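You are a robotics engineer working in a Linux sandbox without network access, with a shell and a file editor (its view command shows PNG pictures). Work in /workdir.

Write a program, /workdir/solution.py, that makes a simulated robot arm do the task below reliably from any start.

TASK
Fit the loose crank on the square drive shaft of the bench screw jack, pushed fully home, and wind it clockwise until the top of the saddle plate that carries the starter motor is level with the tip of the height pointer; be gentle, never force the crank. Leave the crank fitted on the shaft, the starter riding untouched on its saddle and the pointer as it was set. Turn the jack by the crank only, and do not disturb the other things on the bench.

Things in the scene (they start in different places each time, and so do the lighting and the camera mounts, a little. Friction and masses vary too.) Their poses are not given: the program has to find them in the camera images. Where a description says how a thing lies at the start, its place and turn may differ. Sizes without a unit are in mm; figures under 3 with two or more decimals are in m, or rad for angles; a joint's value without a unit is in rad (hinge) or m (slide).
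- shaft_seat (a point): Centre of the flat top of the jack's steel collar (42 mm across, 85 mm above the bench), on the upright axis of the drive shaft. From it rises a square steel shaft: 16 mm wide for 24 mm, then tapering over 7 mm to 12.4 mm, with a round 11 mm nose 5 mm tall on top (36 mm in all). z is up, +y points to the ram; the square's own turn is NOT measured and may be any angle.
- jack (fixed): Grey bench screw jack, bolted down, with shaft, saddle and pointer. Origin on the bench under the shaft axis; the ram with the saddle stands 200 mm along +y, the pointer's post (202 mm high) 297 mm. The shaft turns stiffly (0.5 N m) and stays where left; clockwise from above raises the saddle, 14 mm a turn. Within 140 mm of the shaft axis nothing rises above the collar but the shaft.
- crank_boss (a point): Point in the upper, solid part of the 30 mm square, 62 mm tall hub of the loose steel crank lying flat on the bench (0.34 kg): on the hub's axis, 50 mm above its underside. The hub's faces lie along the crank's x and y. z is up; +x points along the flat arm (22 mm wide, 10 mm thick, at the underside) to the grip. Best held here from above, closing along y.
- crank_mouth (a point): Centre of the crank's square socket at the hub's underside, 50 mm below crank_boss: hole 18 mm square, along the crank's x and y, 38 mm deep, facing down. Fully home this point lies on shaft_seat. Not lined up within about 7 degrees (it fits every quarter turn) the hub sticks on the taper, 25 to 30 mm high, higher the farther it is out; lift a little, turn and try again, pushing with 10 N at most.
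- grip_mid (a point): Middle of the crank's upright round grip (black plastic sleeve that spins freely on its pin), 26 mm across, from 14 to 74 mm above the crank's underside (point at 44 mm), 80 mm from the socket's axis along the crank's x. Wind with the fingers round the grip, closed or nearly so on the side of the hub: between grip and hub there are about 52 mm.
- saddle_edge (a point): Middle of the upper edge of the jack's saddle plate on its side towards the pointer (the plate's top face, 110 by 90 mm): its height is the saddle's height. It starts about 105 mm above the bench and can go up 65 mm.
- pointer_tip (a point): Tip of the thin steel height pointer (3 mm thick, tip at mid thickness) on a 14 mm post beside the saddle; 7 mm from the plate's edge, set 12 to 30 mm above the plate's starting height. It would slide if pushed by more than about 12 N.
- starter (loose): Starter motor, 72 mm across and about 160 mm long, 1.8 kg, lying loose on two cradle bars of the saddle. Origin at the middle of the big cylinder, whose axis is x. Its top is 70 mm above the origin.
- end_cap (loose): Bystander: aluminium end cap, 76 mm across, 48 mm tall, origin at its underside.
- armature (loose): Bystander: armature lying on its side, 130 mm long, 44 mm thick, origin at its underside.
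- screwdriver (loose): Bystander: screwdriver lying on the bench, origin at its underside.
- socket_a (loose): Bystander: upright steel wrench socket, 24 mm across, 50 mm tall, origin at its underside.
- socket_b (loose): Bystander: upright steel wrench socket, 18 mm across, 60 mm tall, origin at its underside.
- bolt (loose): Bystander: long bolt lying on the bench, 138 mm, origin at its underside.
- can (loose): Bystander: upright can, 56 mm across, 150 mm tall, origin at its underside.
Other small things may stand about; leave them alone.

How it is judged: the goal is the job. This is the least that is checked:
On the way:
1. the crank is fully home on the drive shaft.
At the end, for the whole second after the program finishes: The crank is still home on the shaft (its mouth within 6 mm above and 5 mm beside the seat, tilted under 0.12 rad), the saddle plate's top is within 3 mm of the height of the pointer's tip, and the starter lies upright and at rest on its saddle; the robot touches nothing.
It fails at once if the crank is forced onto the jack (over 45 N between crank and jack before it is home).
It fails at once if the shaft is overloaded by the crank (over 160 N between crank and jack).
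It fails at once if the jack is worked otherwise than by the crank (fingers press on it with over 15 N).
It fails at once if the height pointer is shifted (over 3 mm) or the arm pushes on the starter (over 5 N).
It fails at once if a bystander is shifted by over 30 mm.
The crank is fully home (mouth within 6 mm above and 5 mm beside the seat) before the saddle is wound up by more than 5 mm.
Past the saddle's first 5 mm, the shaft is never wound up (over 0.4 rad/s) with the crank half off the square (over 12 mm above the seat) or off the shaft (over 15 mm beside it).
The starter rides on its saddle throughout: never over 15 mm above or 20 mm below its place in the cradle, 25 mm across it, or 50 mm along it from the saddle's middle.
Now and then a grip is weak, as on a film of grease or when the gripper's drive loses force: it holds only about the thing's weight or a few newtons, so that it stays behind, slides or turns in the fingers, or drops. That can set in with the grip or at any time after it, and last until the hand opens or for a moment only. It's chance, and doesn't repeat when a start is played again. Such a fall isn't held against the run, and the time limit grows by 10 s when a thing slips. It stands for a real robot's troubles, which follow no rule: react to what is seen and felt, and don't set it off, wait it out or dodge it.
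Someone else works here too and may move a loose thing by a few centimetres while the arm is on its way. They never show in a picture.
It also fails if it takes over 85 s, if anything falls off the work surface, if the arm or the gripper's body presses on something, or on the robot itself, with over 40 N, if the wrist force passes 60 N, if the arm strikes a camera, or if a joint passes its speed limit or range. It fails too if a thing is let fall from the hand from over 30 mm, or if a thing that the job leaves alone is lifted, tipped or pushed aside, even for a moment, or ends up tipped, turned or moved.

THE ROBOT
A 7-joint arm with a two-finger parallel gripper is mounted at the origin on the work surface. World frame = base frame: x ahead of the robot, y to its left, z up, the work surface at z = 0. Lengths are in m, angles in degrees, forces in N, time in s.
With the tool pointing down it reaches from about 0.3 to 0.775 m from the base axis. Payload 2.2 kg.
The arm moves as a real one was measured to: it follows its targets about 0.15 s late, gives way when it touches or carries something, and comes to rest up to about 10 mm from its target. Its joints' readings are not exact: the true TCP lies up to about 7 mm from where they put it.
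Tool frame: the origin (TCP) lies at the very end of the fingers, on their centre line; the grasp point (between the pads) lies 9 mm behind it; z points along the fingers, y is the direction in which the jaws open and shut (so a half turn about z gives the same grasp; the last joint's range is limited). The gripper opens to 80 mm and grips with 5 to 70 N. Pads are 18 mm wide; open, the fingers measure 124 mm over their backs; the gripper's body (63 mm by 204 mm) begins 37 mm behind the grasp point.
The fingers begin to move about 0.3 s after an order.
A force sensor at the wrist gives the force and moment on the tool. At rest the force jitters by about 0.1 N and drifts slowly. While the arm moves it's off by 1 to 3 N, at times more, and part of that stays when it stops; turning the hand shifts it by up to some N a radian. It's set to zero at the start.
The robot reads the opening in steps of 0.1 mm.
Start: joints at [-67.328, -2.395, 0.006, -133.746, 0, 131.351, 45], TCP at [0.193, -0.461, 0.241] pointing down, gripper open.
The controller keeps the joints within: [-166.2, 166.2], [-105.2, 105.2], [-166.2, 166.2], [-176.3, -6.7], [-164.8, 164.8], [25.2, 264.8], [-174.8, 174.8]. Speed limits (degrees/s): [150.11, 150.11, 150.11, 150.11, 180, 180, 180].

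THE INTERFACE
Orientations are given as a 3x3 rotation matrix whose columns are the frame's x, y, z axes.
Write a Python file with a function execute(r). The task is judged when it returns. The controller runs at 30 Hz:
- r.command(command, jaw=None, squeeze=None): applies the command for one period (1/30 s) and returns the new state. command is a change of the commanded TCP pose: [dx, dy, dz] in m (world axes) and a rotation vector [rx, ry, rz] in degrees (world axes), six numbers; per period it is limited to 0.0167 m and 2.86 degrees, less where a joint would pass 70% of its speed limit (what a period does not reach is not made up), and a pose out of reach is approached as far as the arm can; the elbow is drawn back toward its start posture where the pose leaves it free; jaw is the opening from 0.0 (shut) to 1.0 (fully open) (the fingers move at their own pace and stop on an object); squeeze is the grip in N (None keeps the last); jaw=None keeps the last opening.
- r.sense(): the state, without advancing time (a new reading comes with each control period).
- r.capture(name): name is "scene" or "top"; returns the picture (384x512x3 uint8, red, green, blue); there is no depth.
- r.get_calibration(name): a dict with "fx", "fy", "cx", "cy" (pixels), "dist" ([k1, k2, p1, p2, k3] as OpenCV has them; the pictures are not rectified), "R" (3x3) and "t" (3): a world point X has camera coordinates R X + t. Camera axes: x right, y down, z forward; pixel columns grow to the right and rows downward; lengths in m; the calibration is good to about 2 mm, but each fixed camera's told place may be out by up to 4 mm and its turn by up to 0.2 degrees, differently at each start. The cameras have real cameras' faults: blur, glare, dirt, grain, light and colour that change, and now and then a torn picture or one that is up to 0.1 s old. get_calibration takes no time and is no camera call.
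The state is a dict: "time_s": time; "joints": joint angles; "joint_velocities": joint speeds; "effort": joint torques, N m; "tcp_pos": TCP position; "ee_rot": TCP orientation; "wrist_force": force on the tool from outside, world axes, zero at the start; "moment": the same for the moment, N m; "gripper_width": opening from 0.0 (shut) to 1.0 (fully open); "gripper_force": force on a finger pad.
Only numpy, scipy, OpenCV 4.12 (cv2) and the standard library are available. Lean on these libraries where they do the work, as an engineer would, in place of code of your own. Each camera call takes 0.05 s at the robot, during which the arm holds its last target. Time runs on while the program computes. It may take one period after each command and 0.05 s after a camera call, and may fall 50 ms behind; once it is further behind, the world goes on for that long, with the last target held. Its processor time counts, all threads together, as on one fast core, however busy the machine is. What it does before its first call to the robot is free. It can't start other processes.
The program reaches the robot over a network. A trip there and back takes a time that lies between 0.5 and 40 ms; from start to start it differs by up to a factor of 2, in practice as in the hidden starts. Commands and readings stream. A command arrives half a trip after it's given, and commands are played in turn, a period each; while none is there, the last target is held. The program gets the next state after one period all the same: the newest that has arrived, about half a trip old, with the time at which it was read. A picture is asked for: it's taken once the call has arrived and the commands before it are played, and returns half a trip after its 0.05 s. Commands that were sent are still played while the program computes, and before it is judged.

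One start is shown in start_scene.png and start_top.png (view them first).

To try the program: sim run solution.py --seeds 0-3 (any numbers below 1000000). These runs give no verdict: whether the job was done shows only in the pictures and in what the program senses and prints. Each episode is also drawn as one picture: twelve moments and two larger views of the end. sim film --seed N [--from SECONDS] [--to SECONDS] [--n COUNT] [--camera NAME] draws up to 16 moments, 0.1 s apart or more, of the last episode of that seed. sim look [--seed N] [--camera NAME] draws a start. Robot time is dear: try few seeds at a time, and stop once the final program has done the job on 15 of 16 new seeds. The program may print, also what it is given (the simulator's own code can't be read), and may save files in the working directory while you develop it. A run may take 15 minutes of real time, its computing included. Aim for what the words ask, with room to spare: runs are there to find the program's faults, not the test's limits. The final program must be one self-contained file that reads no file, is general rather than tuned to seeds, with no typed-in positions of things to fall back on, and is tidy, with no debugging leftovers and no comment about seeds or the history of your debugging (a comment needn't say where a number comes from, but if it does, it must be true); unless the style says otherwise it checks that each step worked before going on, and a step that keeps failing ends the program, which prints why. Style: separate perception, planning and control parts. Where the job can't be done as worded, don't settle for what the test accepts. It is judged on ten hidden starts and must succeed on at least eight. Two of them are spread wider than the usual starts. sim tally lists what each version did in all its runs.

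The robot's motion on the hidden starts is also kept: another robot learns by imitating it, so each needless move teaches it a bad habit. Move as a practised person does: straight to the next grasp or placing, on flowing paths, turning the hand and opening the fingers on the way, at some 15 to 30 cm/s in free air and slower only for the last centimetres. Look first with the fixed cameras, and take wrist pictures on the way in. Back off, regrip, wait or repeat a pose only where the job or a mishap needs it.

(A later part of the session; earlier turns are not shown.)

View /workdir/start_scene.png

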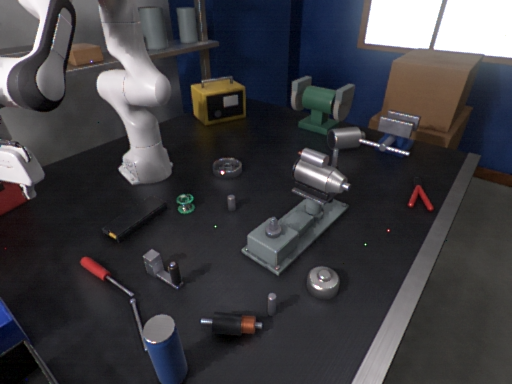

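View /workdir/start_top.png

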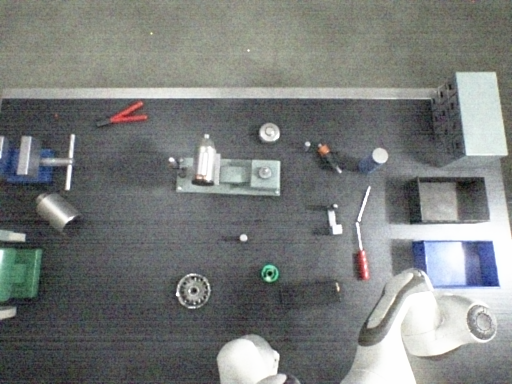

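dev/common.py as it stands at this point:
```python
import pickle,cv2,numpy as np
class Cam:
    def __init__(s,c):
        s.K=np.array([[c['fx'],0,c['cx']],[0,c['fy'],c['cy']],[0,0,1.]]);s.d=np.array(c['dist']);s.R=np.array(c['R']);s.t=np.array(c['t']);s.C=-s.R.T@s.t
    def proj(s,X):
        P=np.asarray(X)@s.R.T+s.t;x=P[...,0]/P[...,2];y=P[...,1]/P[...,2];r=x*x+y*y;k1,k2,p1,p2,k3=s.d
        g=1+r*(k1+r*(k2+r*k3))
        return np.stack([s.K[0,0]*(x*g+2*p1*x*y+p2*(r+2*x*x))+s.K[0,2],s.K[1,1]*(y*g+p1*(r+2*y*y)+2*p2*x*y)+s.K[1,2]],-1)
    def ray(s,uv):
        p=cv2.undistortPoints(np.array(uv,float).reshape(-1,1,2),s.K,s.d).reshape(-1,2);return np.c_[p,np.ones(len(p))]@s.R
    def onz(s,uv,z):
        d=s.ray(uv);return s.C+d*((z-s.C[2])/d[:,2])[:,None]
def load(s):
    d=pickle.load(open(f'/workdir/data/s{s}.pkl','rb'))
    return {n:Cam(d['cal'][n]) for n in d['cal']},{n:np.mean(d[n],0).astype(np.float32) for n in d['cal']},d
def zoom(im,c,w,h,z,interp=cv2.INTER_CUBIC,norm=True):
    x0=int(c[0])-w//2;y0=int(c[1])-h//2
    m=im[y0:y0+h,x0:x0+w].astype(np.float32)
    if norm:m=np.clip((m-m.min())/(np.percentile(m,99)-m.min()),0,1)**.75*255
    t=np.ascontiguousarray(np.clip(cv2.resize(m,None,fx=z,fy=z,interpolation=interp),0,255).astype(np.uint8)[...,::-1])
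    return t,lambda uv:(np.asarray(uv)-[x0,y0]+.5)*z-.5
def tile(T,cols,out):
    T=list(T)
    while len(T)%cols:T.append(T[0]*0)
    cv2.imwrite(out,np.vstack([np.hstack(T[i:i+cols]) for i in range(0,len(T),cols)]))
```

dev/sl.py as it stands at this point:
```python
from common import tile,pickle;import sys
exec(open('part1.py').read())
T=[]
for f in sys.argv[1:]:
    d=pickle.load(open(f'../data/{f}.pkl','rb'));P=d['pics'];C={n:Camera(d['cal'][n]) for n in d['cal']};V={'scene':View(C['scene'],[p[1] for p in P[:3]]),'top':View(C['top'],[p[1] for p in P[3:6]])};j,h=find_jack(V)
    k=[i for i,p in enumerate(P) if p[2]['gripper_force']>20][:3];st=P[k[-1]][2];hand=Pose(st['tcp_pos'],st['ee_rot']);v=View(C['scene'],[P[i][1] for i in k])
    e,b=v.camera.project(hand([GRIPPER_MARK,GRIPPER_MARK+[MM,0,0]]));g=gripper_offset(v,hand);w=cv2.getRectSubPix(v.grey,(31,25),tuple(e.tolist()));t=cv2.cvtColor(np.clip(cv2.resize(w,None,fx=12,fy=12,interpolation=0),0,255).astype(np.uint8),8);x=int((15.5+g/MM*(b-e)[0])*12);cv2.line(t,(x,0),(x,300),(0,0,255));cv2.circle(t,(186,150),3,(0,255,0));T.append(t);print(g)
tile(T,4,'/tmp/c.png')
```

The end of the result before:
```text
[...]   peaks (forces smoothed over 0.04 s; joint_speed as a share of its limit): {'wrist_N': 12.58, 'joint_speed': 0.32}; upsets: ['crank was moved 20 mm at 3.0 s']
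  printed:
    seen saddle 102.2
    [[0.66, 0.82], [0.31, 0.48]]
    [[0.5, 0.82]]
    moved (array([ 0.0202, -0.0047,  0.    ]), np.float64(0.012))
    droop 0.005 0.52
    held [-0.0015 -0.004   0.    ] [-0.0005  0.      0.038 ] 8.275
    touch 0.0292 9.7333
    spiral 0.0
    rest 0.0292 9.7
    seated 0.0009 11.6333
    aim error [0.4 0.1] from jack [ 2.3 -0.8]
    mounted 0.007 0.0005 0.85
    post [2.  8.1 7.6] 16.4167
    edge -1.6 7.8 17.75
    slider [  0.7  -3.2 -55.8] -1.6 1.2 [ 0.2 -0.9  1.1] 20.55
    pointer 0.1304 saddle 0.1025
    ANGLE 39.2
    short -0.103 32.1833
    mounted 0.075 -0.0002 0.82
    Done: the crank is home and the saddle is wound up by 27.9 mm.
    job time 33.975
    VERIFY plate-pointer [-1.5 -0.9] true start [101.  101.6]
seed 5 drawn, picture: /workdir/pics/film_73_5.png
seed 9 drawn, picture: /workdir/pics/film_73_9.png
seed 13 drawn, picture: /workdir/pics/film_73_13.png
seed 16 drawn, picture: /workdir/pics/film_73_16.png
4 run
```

```bash
cd /workdir/dev && cp ../data/r13.pkl ../data/k/b13.pkl; cp ../data/r5.pkl ../data/k/b5.pkl; cat pl.py; python3 pl.py 13 4 38 /tmp/a.png; python3 pl.py 13 48 64 /tmp/b.png
```

View /tmp/a.png

View /tmp/b.png

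```text
from plot import *;import pickle,sys
from scipy.spatial.transform import Rotation as Ro
L=pickle.load(open(f'/workdir/data/r{sys.argv[1]}.pkl','rb'))['log'];a,b=map(float,sys.argv[2:4]);L=[x for x in L if a<=x['time_s']<=b]
g=lambda k:np.array([x[k] for x in L]);t=g('time_s');i=np.maximum(np.arange(len(t))-5,0);R=g('ee_rot')
F=g('wrist_force')-g('zero')[:,:3];M=g('moment')-g('zero')[:,3:];Mm=M-np.cross(R[:,:,2]*.258,F);P=g('tcp_pos')*1e3
plot(t,[('xy',P[:,:2]-np.median(P[:,:2],0)),('z',P[:,2]),('err',P-g('gp')[i]*1e3),('tilt err',Ro.from_matrix(R@g('gR')[i].transpose(0,2,1)).as_rotvec(degrees=True)),('yaw',np.degrees(np.arctan2(R[:,1,0],R[:,0,0]))),('F',F),('c*Fz (x,y), Mz',np.c_[-Mm[:,1],Mm[:,0],Mm[:,2]]),('w,pinch',np.c_[g('gripper_width')*80,g('gripper_force')])],sys.argv[4] if len(sys.argv)>4 else '/tmp/a.png',W=1500,H=160)
```

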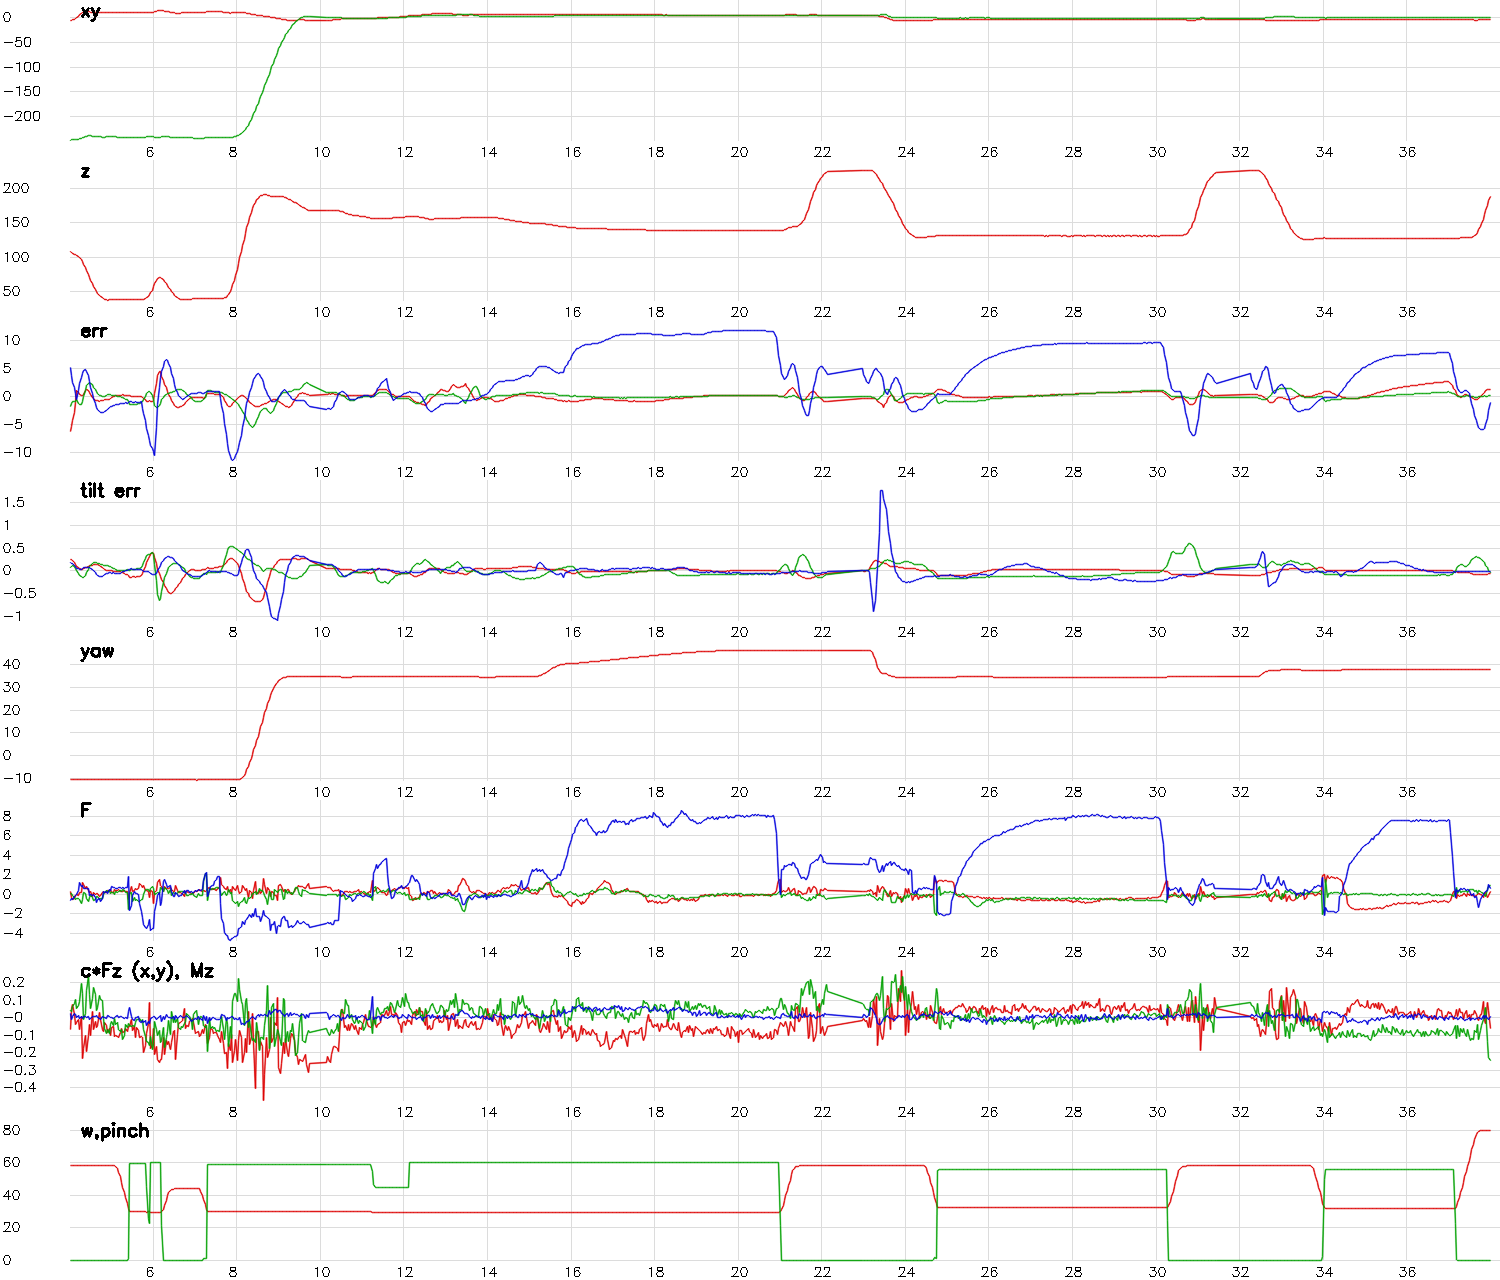

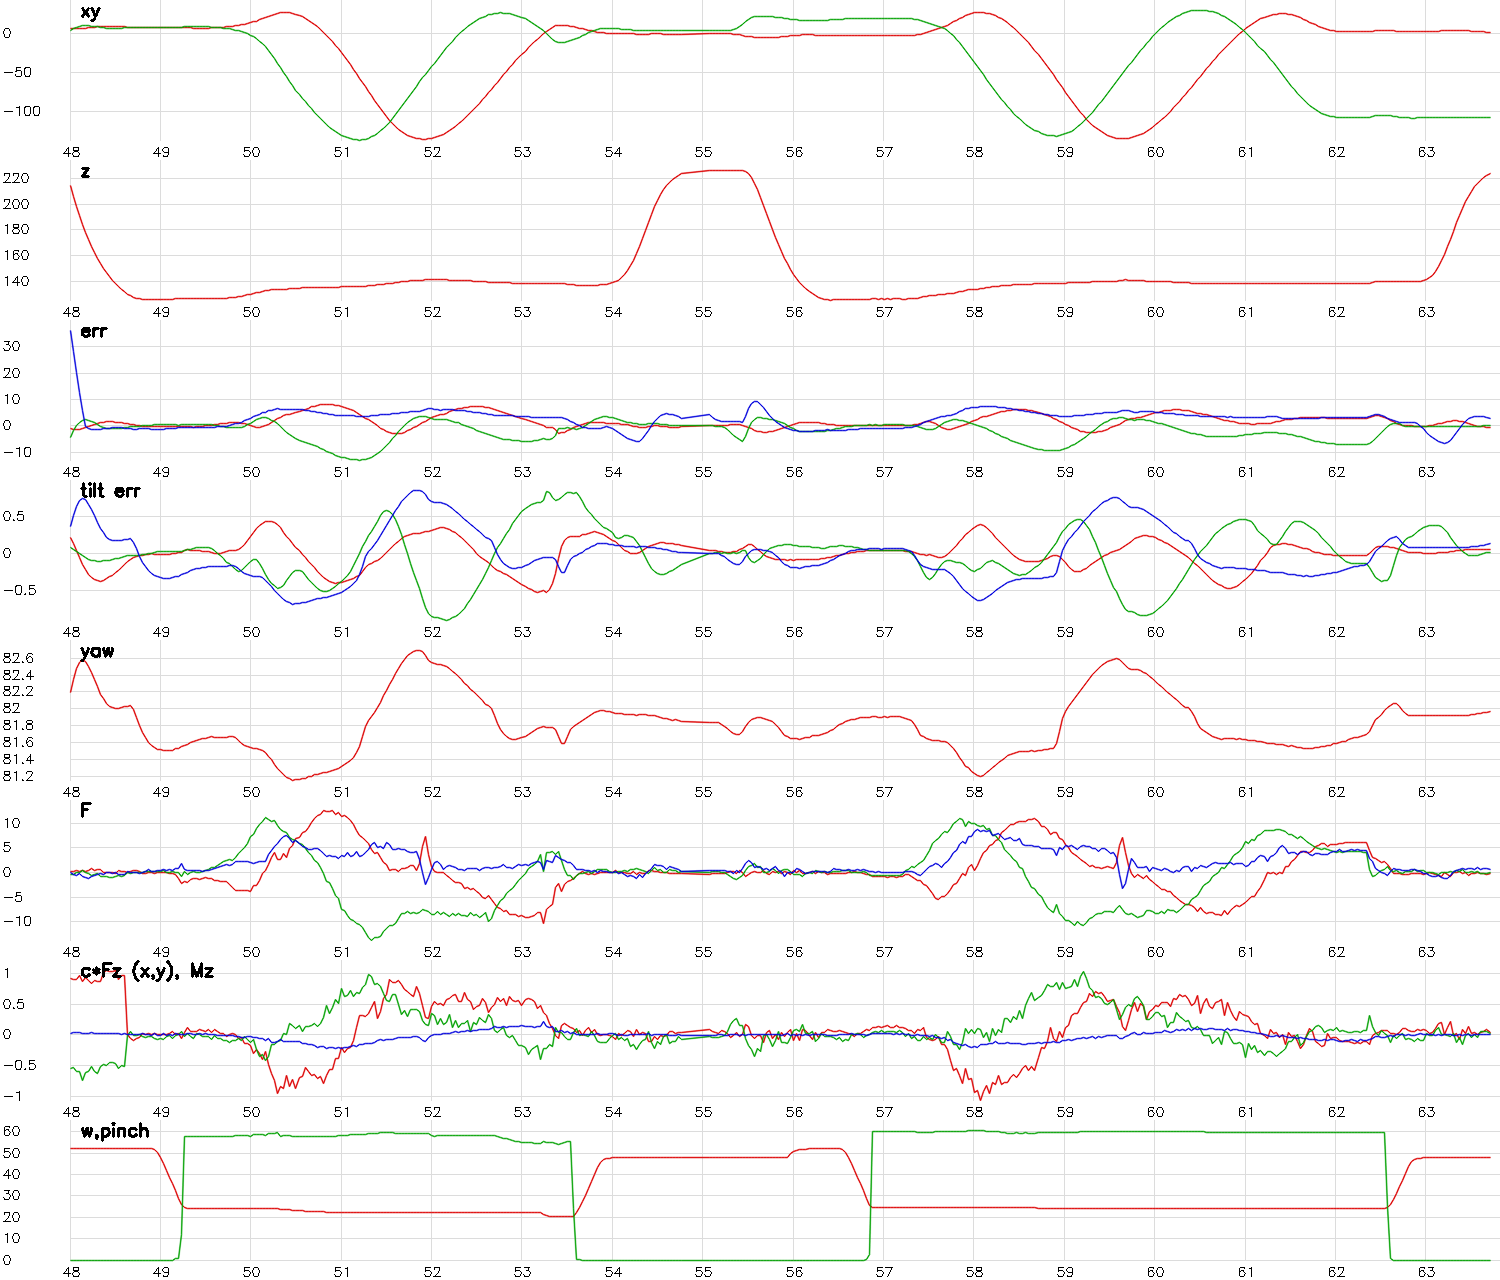

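```bash
cd /workdir/dev && cat > t10.py <<'E'
import pickle,re,sys,time
from common import zoom,tile
exec(re.sub(r'.*#DBG\n','',open('part1.py').read()))
np.set_printoptions(precision=2,suppress=True,linewidth=170)
d=pickle.load(open(sys.argv[1],'rb'));P=d['pics'];C={n:Camera(d['cal'][n]) for n in d['cal']};V={n:View(C[n],[p[1] for p in P[:8] if p[0]==n]) for n in C};j,h=find_jack(V)
G=[]
for p in P[9:]:
    if G and p[2]['time_s']-G[-1][-1][2]['time_s']<.5:G[-1].append(p)
    else:G.append([p])
T=[]
for g in G:
    t=zoom(np.median([p[1] for p in g],0).astype(np.uint8),C['scene'].project(j([.02,0,.13])),76,76,6)[0];cv2.putText(t,'%.1f'%g[0][2]['time_s'],(5,20),0,.7,(0,255,255),2);T.append(t)
tile(T,4,'/tmp/c.png')
for a,b in zip(sys.argv[2::2],sys.argv[3::2]):
  for x in d['log']:
    if float(a)<x['time_s']<float(b):print('%.2f z %.1f w %.1f p %.1f'%(x['time_s'],x['tcp_pos'][2]*1e3,x['gripper_width']*80,x['gripper_force']),x['wrist_force']-x['zero'][:3],x['moment']-x['zero'][3:])
  print()
E
python3 t10.py ../data/k/b13.pkl 5.4 6.4 7.25 7.45 11.15 11.45 12.05 12.25 24.7 24.9 49.2 49.4
```

View /tmp/c.png

```text
5.41 z 38.0 w 31.8 p 1.1 [-0.49 -1.53  1.85] [-0.42  0.17  0.03]
5.44 z 38.1 w 29.7 p 59.2 [ 0.07  0.06 -1.68] [-0.03  0.03  0.06]
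5.47 z 38.1 w 29.7 p 59.1 [ 0.8   0.22 -1.14] [ 0.01 -0.2   0.01]
5.51 z 38.0 w 29.7 p 59.2 [ 0.34 -0.72 -0.08] [-0.23 -0.02 -0.01]
5.54 z 38.0 w 29.7 p 59.1 [ 0.44 -0.27  0.32] [-0.12 -0.06 -0.01]
5.58 z 38.0 w 29.7 p 59.1 [ 0.59 -0.6   0.13] [-0.18 -0.04  0.01]
5.61 z 38.0 w 29.7 p 59.1 [ 0.47 -0.56  0.12] [-0.15 -0.06  0.  ]
5.64 z 38.0 w 29.7 p 59.2 [ 0.57 -0.7  -0.02] [-0.19 -0.08  0.01]
5.67 z 38.0 w 29.7 p 59.1 [ 1.12 -0.73 -0.96] [-0.19 -0.18 -0.02]
5.71 z 38.1 w 29.7 p 59.1 [ 0.92 -0.49 -1.79] [-0.15 -0.13 -0.03]
5.74 z 38.2 w 29.7 p 59.1 [ 0.76 -0.49 -2.41] [-0.14 -0.08 -0.02]
5.78 z 38.5 w 29.7 p 59.1 [ 0.9  -0.05 -3.11] [-0.08 -0.03 -0.03]
5.81 z 39.1 w 29.7 p 59.1 [ 0.41  0.46 -3.42] [ 0.01  0.05 -0.01]
5.84 z 40.1 w 29.5 p 45.0 [ 0.4   0.53 -3.47] [-0.   -0.02 -0.05]
5.88 z 41.8 w 29.7 p 25.5 [ 0.33  0.48 -3.03] [-0.02 -0.06 -0.02]
5.91 z 44.4 w 29.7 p 22.3 [-0.26  0.33 -2.57] [-0.08 -0.03 -0.03]
5.94 z 47.6 w 29.5 p 60.0 [ 0.41  0.65 -3.67] [ 0.05  0.06 -0.  ]
5.97 z 51.6 w 29.5 p 60.0 [ 0.3   0.86 -3.44] [0.03 0.07 0.  ]
6.01 z 56.3 w 29.5 p 60.0 [-0.92  0.58 -3.47] [-0.    0.29  0.01]
6.04 z 61.3 w 29.5 p 60.0 [ 0.25 -0.04 -1.76] [-0.03  0.14  0.01]
6.08 z 65.8 w 29.5 p 60.0 [ 0.44  0.07 -0.87] [-0.05  0.05 -0.01]
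6.11 z 69.0 w 29.5 p 60.0 [ 1.27  0.23 -0.12] [-0.04 -0.09 -0.  ]
6.14 z 70.5 w 29.5 p 60.0 [1.53 0.14 0.23] [-0.04 -0.14  0.01]
6.17 z 70.4 w 29.5 p 60.0 [ 0.96  0.68 -1.12] [ 0.03 -0.01  0.01]
6.21 z 69.0 w 29.7 p 21.3 [ 0.77  0.63 -0.76] [ 0.03  0.04 -0.02]
6.24 z 66.8 w 31.2 p 0.0 [0.32 0.31 1.31] [0.02 0.03 0.01]
6.28 z 64.4 w 33.5 p 0.0 [0.81 0.74 1.52] [ 0.02  0.   -0.01]
6.31 z 61.7 w 36.4 p 0.0 [0.58 0.56 1.03] [ 0.03 -0.02  0.02]
6.34 z 58.6 w 39.5 p 0.0 [0.61 0.38 0.75] [ 0.02 -0.01  0.01]
6.38 z 55.5 w 41.7 p 0.0 [0.58 0.12 0.82] [ 0.02 -0.01  0.  ]

7.28 z 38.9 w 30.9 p 1.2 [0.36 2.18 2.21] [ 0.52 -0.03  0.01]
7.31 z 38.9 w 29.7 p 58.9 [ 0.58 -0.62 -0.21] [-0.35 -0.   -0.03]
7.34 z 38.9 w 29.7 p 59.1 [0.75 0.64 0.42] [ 0.16 -0.08  0.  ]
7.38 z 38.9 w 29.7 p 59.0 [0.5  0.51 0.86] [ 0.07 -0.07 -0.01]
7.41 z 38.9 w 29.7 p 59.0 [0.51 0.6  0.96] [ 0.11 -0.06  0.  ]
7.44 z 38.9 w 29.7 p 59.0 [0.57 0.54 0.93] [ 0.08 -0.06  0.  ]

11.18 z 157.3 w 29.7 p 59.0 [ 0.26 -0.19 -0.17] [-0.01 -0.02 -0.01]
11.21 z 156.9 w 29.7 p 59.0 [ 0.21  0.   -0.29] [ 0.01 -0.    0.01]
11.24 z 156.4 w 29.5 p 54.7 [ 1.46 -0.66 -0.11] [-0.26 -0.34  0.13]
11.28 z 156.1 w 29.5 p 46.6 [0.26 0.62 2.18] [ 0.16 -0.07 -0.01]
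11.31 z 156.1 w 29.5 p 44.9 [0.44 0.81 2.69] [ 0.17 -0.08  0.  ]
11.34 z 156.2 w 29.5 p 44.5 [0.63 0.28 3.06] [ 0.11 -0.11 -0.  ]
11.38 z 156.3 w 29.5 p 44.4 [0.67 0.13 2.68] [ 0.09 -0.14  0.01]
11.41 z 156.2 w 29.5 p 44.4 [0.53 0.3  3.08] [ 0.11 -0.11  0.01]
11.44 z 156.2 w 29.5 p 44.4 [0.43 0.33 3.04] [ 0.11 -0.09 -0.01]

12.07 z 158.8 w 29.5 p 44.4 [ 0.59 -0.03  0.95] [ 0.08 -0.14 -0.  ]
12.11 z 158.8 w 29.5 p 44.4 [0.68 0.02 1.14] [ 0.09 -0.15  0.02]
12.14 z 158.9 w 29.5 p 60.0 [-0.   -0.5   1.25] [-0.07  0.01  0.01]
12.18 z 158.8 w 29.5 p 60.0 [-0.24 -0.47  1.95] [-0.08  0.1   0.  ]
12.21 z 158.8 w 29.5 p 60.0 [-0.6  -0.49  1.95] [-0.1   0.14  0.  ]
12.24 z 158.8 w 29.5 p 60.0 [-0.48 -0.46  1.58] [-0.09  0.09  0.  ]

24.71 z 130.6 w 38.3 p 1.4 [ 1.71 -1.86  1.95] [-0.45 -0.41  0.04]
24.74 z 131.0 w 35.0 p 1.1 [ 1.17 -2.11  1.2 ] [-0.38 -0.27  0.03]
24.77 z 131.2 w 32.3 p 55.2 [ 1.31  0.41 -1.74] [ 0.24 -0.34  0.02]
24.81 z 131.2 w 32.0 p 55.5 [ 1.4   0.81 -2.1 ] [ 0.15 -0.41  0.03]
24.84 z 131.2 w 32.0 p 55.5 [ 1.47 -0.08 -1.99] [-0.09 -0.45  0.04]
24.88 z 131.2 w 32.0 p 55.5 [ 1.47  0.11 -2.  ] [ 0.04 -0.4   0.03]

49.23 z 126.3 w 25.8 p 12.0 [-2.22 -0.77  1.77] [-0.14  0.63  0.  ]
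49.27 z 126.3 w 24.4 p 58.0 [-1.88  0.2   0.55] [0.03 0.45 0.  ]
49.30 z 126.3 w 24.3 p 57.8 [-2.03 -0.4   0.48] [-0.09  0.4   0.03]
49.33 z 126.3 w 24.3 p 57.8 [-1.43  0.07  0.45] [-0.01  0.31  0.02]
49.37 z 126.3 w 24.3 p 57.7 [-1.26  0.25  0.51] [0.01 0.26 0.01]
```

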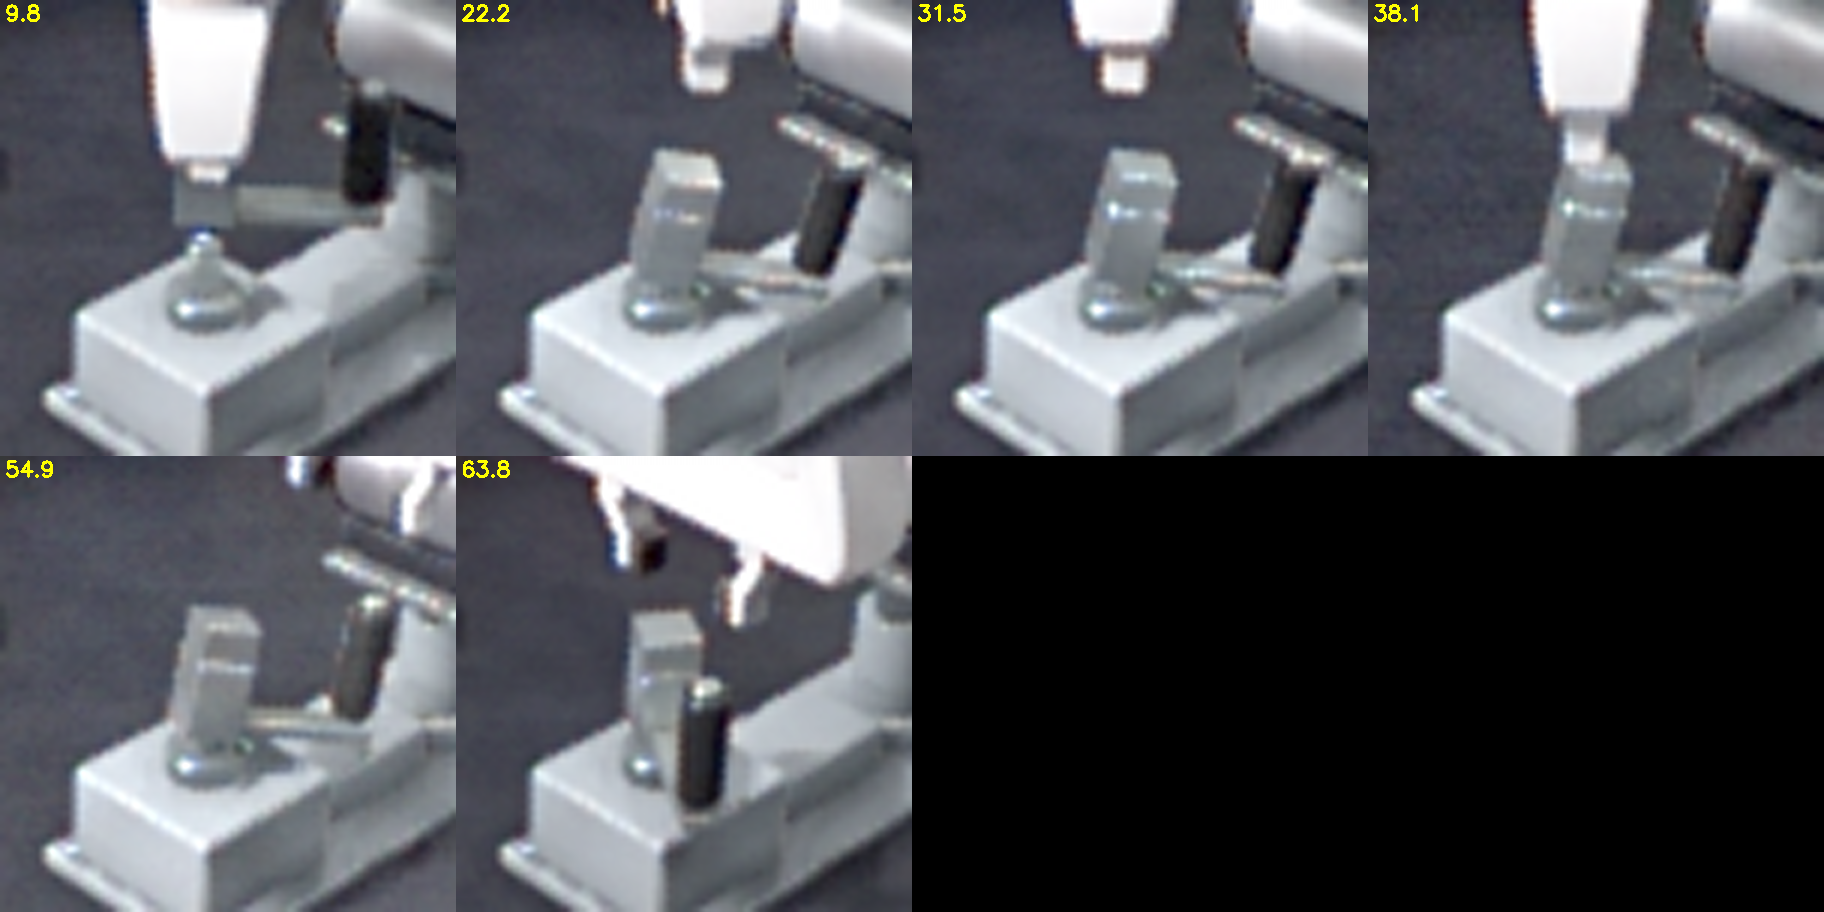

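```bash
cd /workdir/dev && grep -o "upsets.*" runs.txt | sort | uniq -c; grep -n -B8 -A3 "weak" runs.txt | head -60; cat > t11.py <<'E'
import pickle,glob,numpy as np
for f in sorted(glob.glob('../data/r*.pkl')+glob.glob('../data/k/*.pkl')):
    L=pickle.load(open(f,'rb'))['log'];o=[];last=None
    for x in L:
        w,p=round(x['gripper_width']*80,1),round(x['gripper_force'])
        if 28<w<30.5:
            if last is None or abs(w-last[0])>.11 or abs(p-last[1])>3:o.append('%.1f:z%.0f w%.1f p%.1f'%(x['time_s'],x['tcp_pos'][2]*1e3,w,x['gripper_force']));last=w,p
    print(f[8:],' | '.join(o[:12]))
E
python3 t11.py
```

```text
      1 upsets: ['crank was moved 16 mm at 3.2 s']
      1 upsets: ['crank was moved 19 mm at 3.0 s']
      1 upsets: ['crank was moved 19 mm at 3.2 s']
      1 upsets: ['crank was moved 19 mm at 3.3 s']
      1 upsets: ['crank was moved 19 mm at 3.5 s']
      1 upsets: ['crank was moved 20 mm at 3.0 s']
      1 upsets: ['crank was moved 22 mm at 2.9 s']
      1 upsets: ['crank was moved 22 mm at 3.0 s']
      1 upsets: ['crank was moved 25 mm at 2.1 s']
      2 upsets: ['crank was moved 25 mm at 2.2 s']
      1 upsets: ['crank was moved 25 mm at 2.3 s']
      1 upsets: ['crank was moved 25 mm at 2.6 s']
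      2 upsets: ['crank was moved 32 mm at 3.1 s']
87-1 run
88-seed 0: ran (6.46 s, 1.05 s of it while the program computed)
89-  peaks (forces smoothed over 0.04 s; joint_speed as a share of its limit): {'wrist_N': 3.45, 'joint_speed': 0.15}
90-  printed:
91-    [[0.43, 0.65], [0.18, 0.52]]
92-    [[0.39, 0.66]]
93-    moved [ 0.0005 -0.0016  0.    ] 0.006
94-    pick True [ 0.0003 -0.0009 -0.0007] 5.0
95:    Stopped: the grip on the crank went weak
96-seed 1: ran (42.28 s, 0.81 s of it while the program computed)
97-  peaks (forces smoothed over 0.04 s; joint_speed as a share of its limit): {'wrist_N': 13.09, 'joint_speed': 0.33}
98-  printed:
--
880-    VERIFY plate-pointer [-1.5 -1. ] true start [101.3 101.8]
881-seed 13: ran (75.38 s, 1.54 s of it while the program computed)
882-  peaks (forces smoothed over 0.04 s; joint_speed as a share of its limit): {'wrist_N': 15.32, 'joint_speed': 0.3}; upsets: ['crank was moved 32 mm at 3.1 s']
883-  printed:
884-    seen saddle 101.7
885-    [[0.59, 0.86], [0.16, 0.49]]
886-    [[0.43, 0.88]]
887-    moved (array([-0.0176, -0.0272,  0.    ]), np.float64(-0.0))
888:    While fitting the crank: the grip on the crank went weak
889-    droop 0.009 0.55
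890-    held [-0.0019 -0.0075  0.    ] [-0.0021  0.      0.0389] 10.0417
891-    touch 0.0322 11.3417
k/a0.pkl 5.0:z38 w29.7 p59.3 | 5.0:z38 w29.5 p59.2 | 19.3:z124 w29.8 p25.4 | 30.4:z127 w28.9 p0.0
k/a1.pkl 5.7:z39 w29.8 p58.7 | 28.7:z126 w29.8 p0.2 | 32.6:z127 w28.2 p0.2
k/a11.pkl 5.4:z37 w29.7 p59.2 | 5.5:z37 w29.5 p59.2 | 12.1:z122 w29.8 p25.5 | 24.6:z126 w28.9 p0.0
k/a2.pkl 5.4:z37 w29.7 p59.5 | 5.5:z37 w29.5 p59.4 | 25.6:z126 w29.8 p0.5 | 31.7:z127 w28.2 p2.1
k/a3.pkl 5.0:z38 w29.7 p59.2 | 13.5:z124 w29.8 p25.9 | 25.6:z126 w28.9 p0.0
k/a4.pkl 5.8:z39 w29.7 p58.9 | 12.4:z125 w30.0 p25.4 | 25.0:z126 w28.9 p0.0
k/a5.pkl 5.8:z38 w30.0 p58.2 | 27.5:z126 w29.8 p0.3 | 36.0:z130 w28.2 p0.2
k/a6.pkl 5.4:z38 w29.7 p59.0 | 19.5:z124 w29.8 p26.1 | 31.5:z127 w28.9 p0.6
k/a7.pkl 5.5:z38 w30.1 p24.6 | 5.5:z38 w29.7 p58.9 | 13.7:z123 w30.4 p0.5 | 33.2:z127 w30.1 p0.1
k/a8.pkl 5.3:z38 w29.7 p59.3 | 5.4:z38 w29.5 p59.2 | 10.3:z158 w29.7 p59.3 | 10.5:z159 w29.5 p59.3 | 10.6:z159 w29.7 p59.3 | 11.0:z159 w29.5 p59.3 | 12.5:z155 w29.7 p59.4 | 12.5:z155 w29.5 p59.3 | 12.6:z155 w29.7 p59.3 | 12.7:z155 w29.5 p59.2 | 16.9:z124 w29.8 p26.0 | 29.5:z126 w28.9 p0.4
k/a9.pkl 5.2:z38 w29.7 p59.2 | 28.4:z125 w29.8 p0.0 | 35.0:z126 w28.2 p0.3
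k/b13.pkl 5.4:z38 w29.7 p59.2 | 5.8:z40 w29.5 p45.0 | 5.9:z42 w29.7 p25.5 | 5.9:z44 w29.7 p22.3 | 5.9:z48 w29.5 p60.0 | 6.2:z69 w29.7 p21.3 | 7.3:z39 w29.7 p58.9 | 11.2:z156 w29.5 p54.7 | 11.3:z156 w29.5 p46.6 | 12.1:z159 w29.5 p60.0 | 21.0:z139 w29.7 p21.3 | 49.2:z126 w28.9 p0.6
k/b5.pkl 5.9:z38 w30.0 p58.1 | 7.6:z189 w29.7 p38.0 | 7.7:z189 w29.5 p60.0 | 17.0:z158 w30.3 p15.4 | 20.7:z63 w30.1 p14.8 | 20.7:z60 w29.8 p14.9 | 21.1:z48 w29.5 p60.0 | 25.9:z38 w29.7 p59.5 | 26.0:z38 w29.5 p59.4 | 47.6:z126 w29.8 p0.4 | 58.7:z262 w29.1 p0.0
r0.pkl 5.0:z38 w29.7 p59.3 | 5.0:z38 w29.5 p59.2 | 19.3:z124 w29.8 p25.4 | 30.4:z127 w28.9 p0.0
r1.pkl 
r10.pkl 5.2:z39 w29.7 p59.3 | 5.3:z39 w29.5 p59.2 | 11.3:z155 w29.7 p59.3 | 11.3:z155 w29.5 p59.3 | 17.3:z124 w29.8 p25.6 | 28.9:z126 w28.9 p0.2
r11.pkl 5.4:z37 w29.7 p59.2 | 5.5:z37 w29.5 p59.2 | 12.1:z122 w29.8 p25.5 | 24.6:z126 w28.9 p0.0
r12.pkl 5.1:z38 w30.0 p58.1 | 15.5:z123 w30.1 p25.9 | 27.7:z127 w28.9 p0.3
r13.pkl 5.4:z38 w29.7 p59.2 | 5.8:z40 w29.5 p45.0 | 5.9:z42 w29.7 p25.5 | 5.9:z44 w29.7 p22.3 | 5.9:z48 w29.5 p60.0 | 6.2:z69 w29.7 p21.3 | 7.3:z39 w29.7 p58.9 | 11.2:z156 w29.5 p54.7 | 11.3:z156 w29.5 p46.6 | 12.1:z159 w29.5 p60.0 | 21.0:z139 w29.7 p21.3 | 49.2:z126 w28.9 p0.6
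r14.pkl 4.6:z39 w30.0 p58.0 | 13.1:z125 w30.3 p26.2 | 25.9:z125 w28.9 p2.2
r15.pkl 5.6:z38 w29.5 p59.4 | 15.9:z123 w29.7 p25.2 | 27.4:z127 w28.9 p0.2
r16.pkl 5.6:z38 w29.7 p59.5 | 5.7:z38 w29.5 p59.5 | 24.2:z125 w29.8 p0.0 | 32.6:z129 w28.2 p0.1 | 34.5:z262 w29.1 p0.0
r18.pkl 
r2.pkl 
r3.pkl 5.0:z38 w29.7 p59.2 | 13.5:z124 w29.8 p25.9 | 25.6:z126 w28.9 p0.0
r4.pkl 5.8:z39 w29.7 p58.9 | 12.4:z125 w30.0 p25.4 | 25.0:z126 w28.9 p0.0
r5.pkl 5.9:z38 w30.0 p58.1 | 7.6:z189 w29.7 p38.0 | 7.7:z189 w29.5 p60.0 | 17.0:z158 w30.3 p15.4 | 20.7:z63 w30.1 p14.8 | 20.7:z60 w29.8 p14.9 | 21.1:z48 w29.5 p60.0 | 25.9:z38 w29.7 p59.5 | 26.0:z38 w29.5 p59.4 | 47.6:z126 w29.8 p0.4 | 58.7:z262 w29.1 p0.0
r6.pkl 5.2:z38 w29.7 p59.0 | 15.3:z123 w29.8 p26.0 | 27.7:z127 w28.9 p0.0
r7.pkl 5.5:z38 w30.1 p24.6 | 5.5:z38 w29.7 p58.9 | 13.7:z123 w30.4 p0.5 | 33.2:z127 w30.1 p0.1
r8.pkl 5.3:z38 w29.7 p59.3 | 5.4:z38 w29.5 p59.2 | 10.3:z158 w29.7 p59.3 | 10.5:z159 w29.5 p59.3 | 10.6:z159 w29.7 p59.3 | 11.0:z159 w29.5 p59.3 | 12.5:z155 w29.7 p59.4 | 12.5:z155 w29.5 p59.3 | 12.6:z155 w29.7 p59.3 | 12.7:z155 w29.5 p59.2 | 16.9:z124 w29.8 p26.0 | 29.5:z126 w28.9 p0.4
r9.pkl 5.0:z38 w29.7 p59.2 | 25.7:z125 w29.8 p0.0 | 32.8:z125 w28.2 p0.0 | 34.7:z262 w29.1 p0.0
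```

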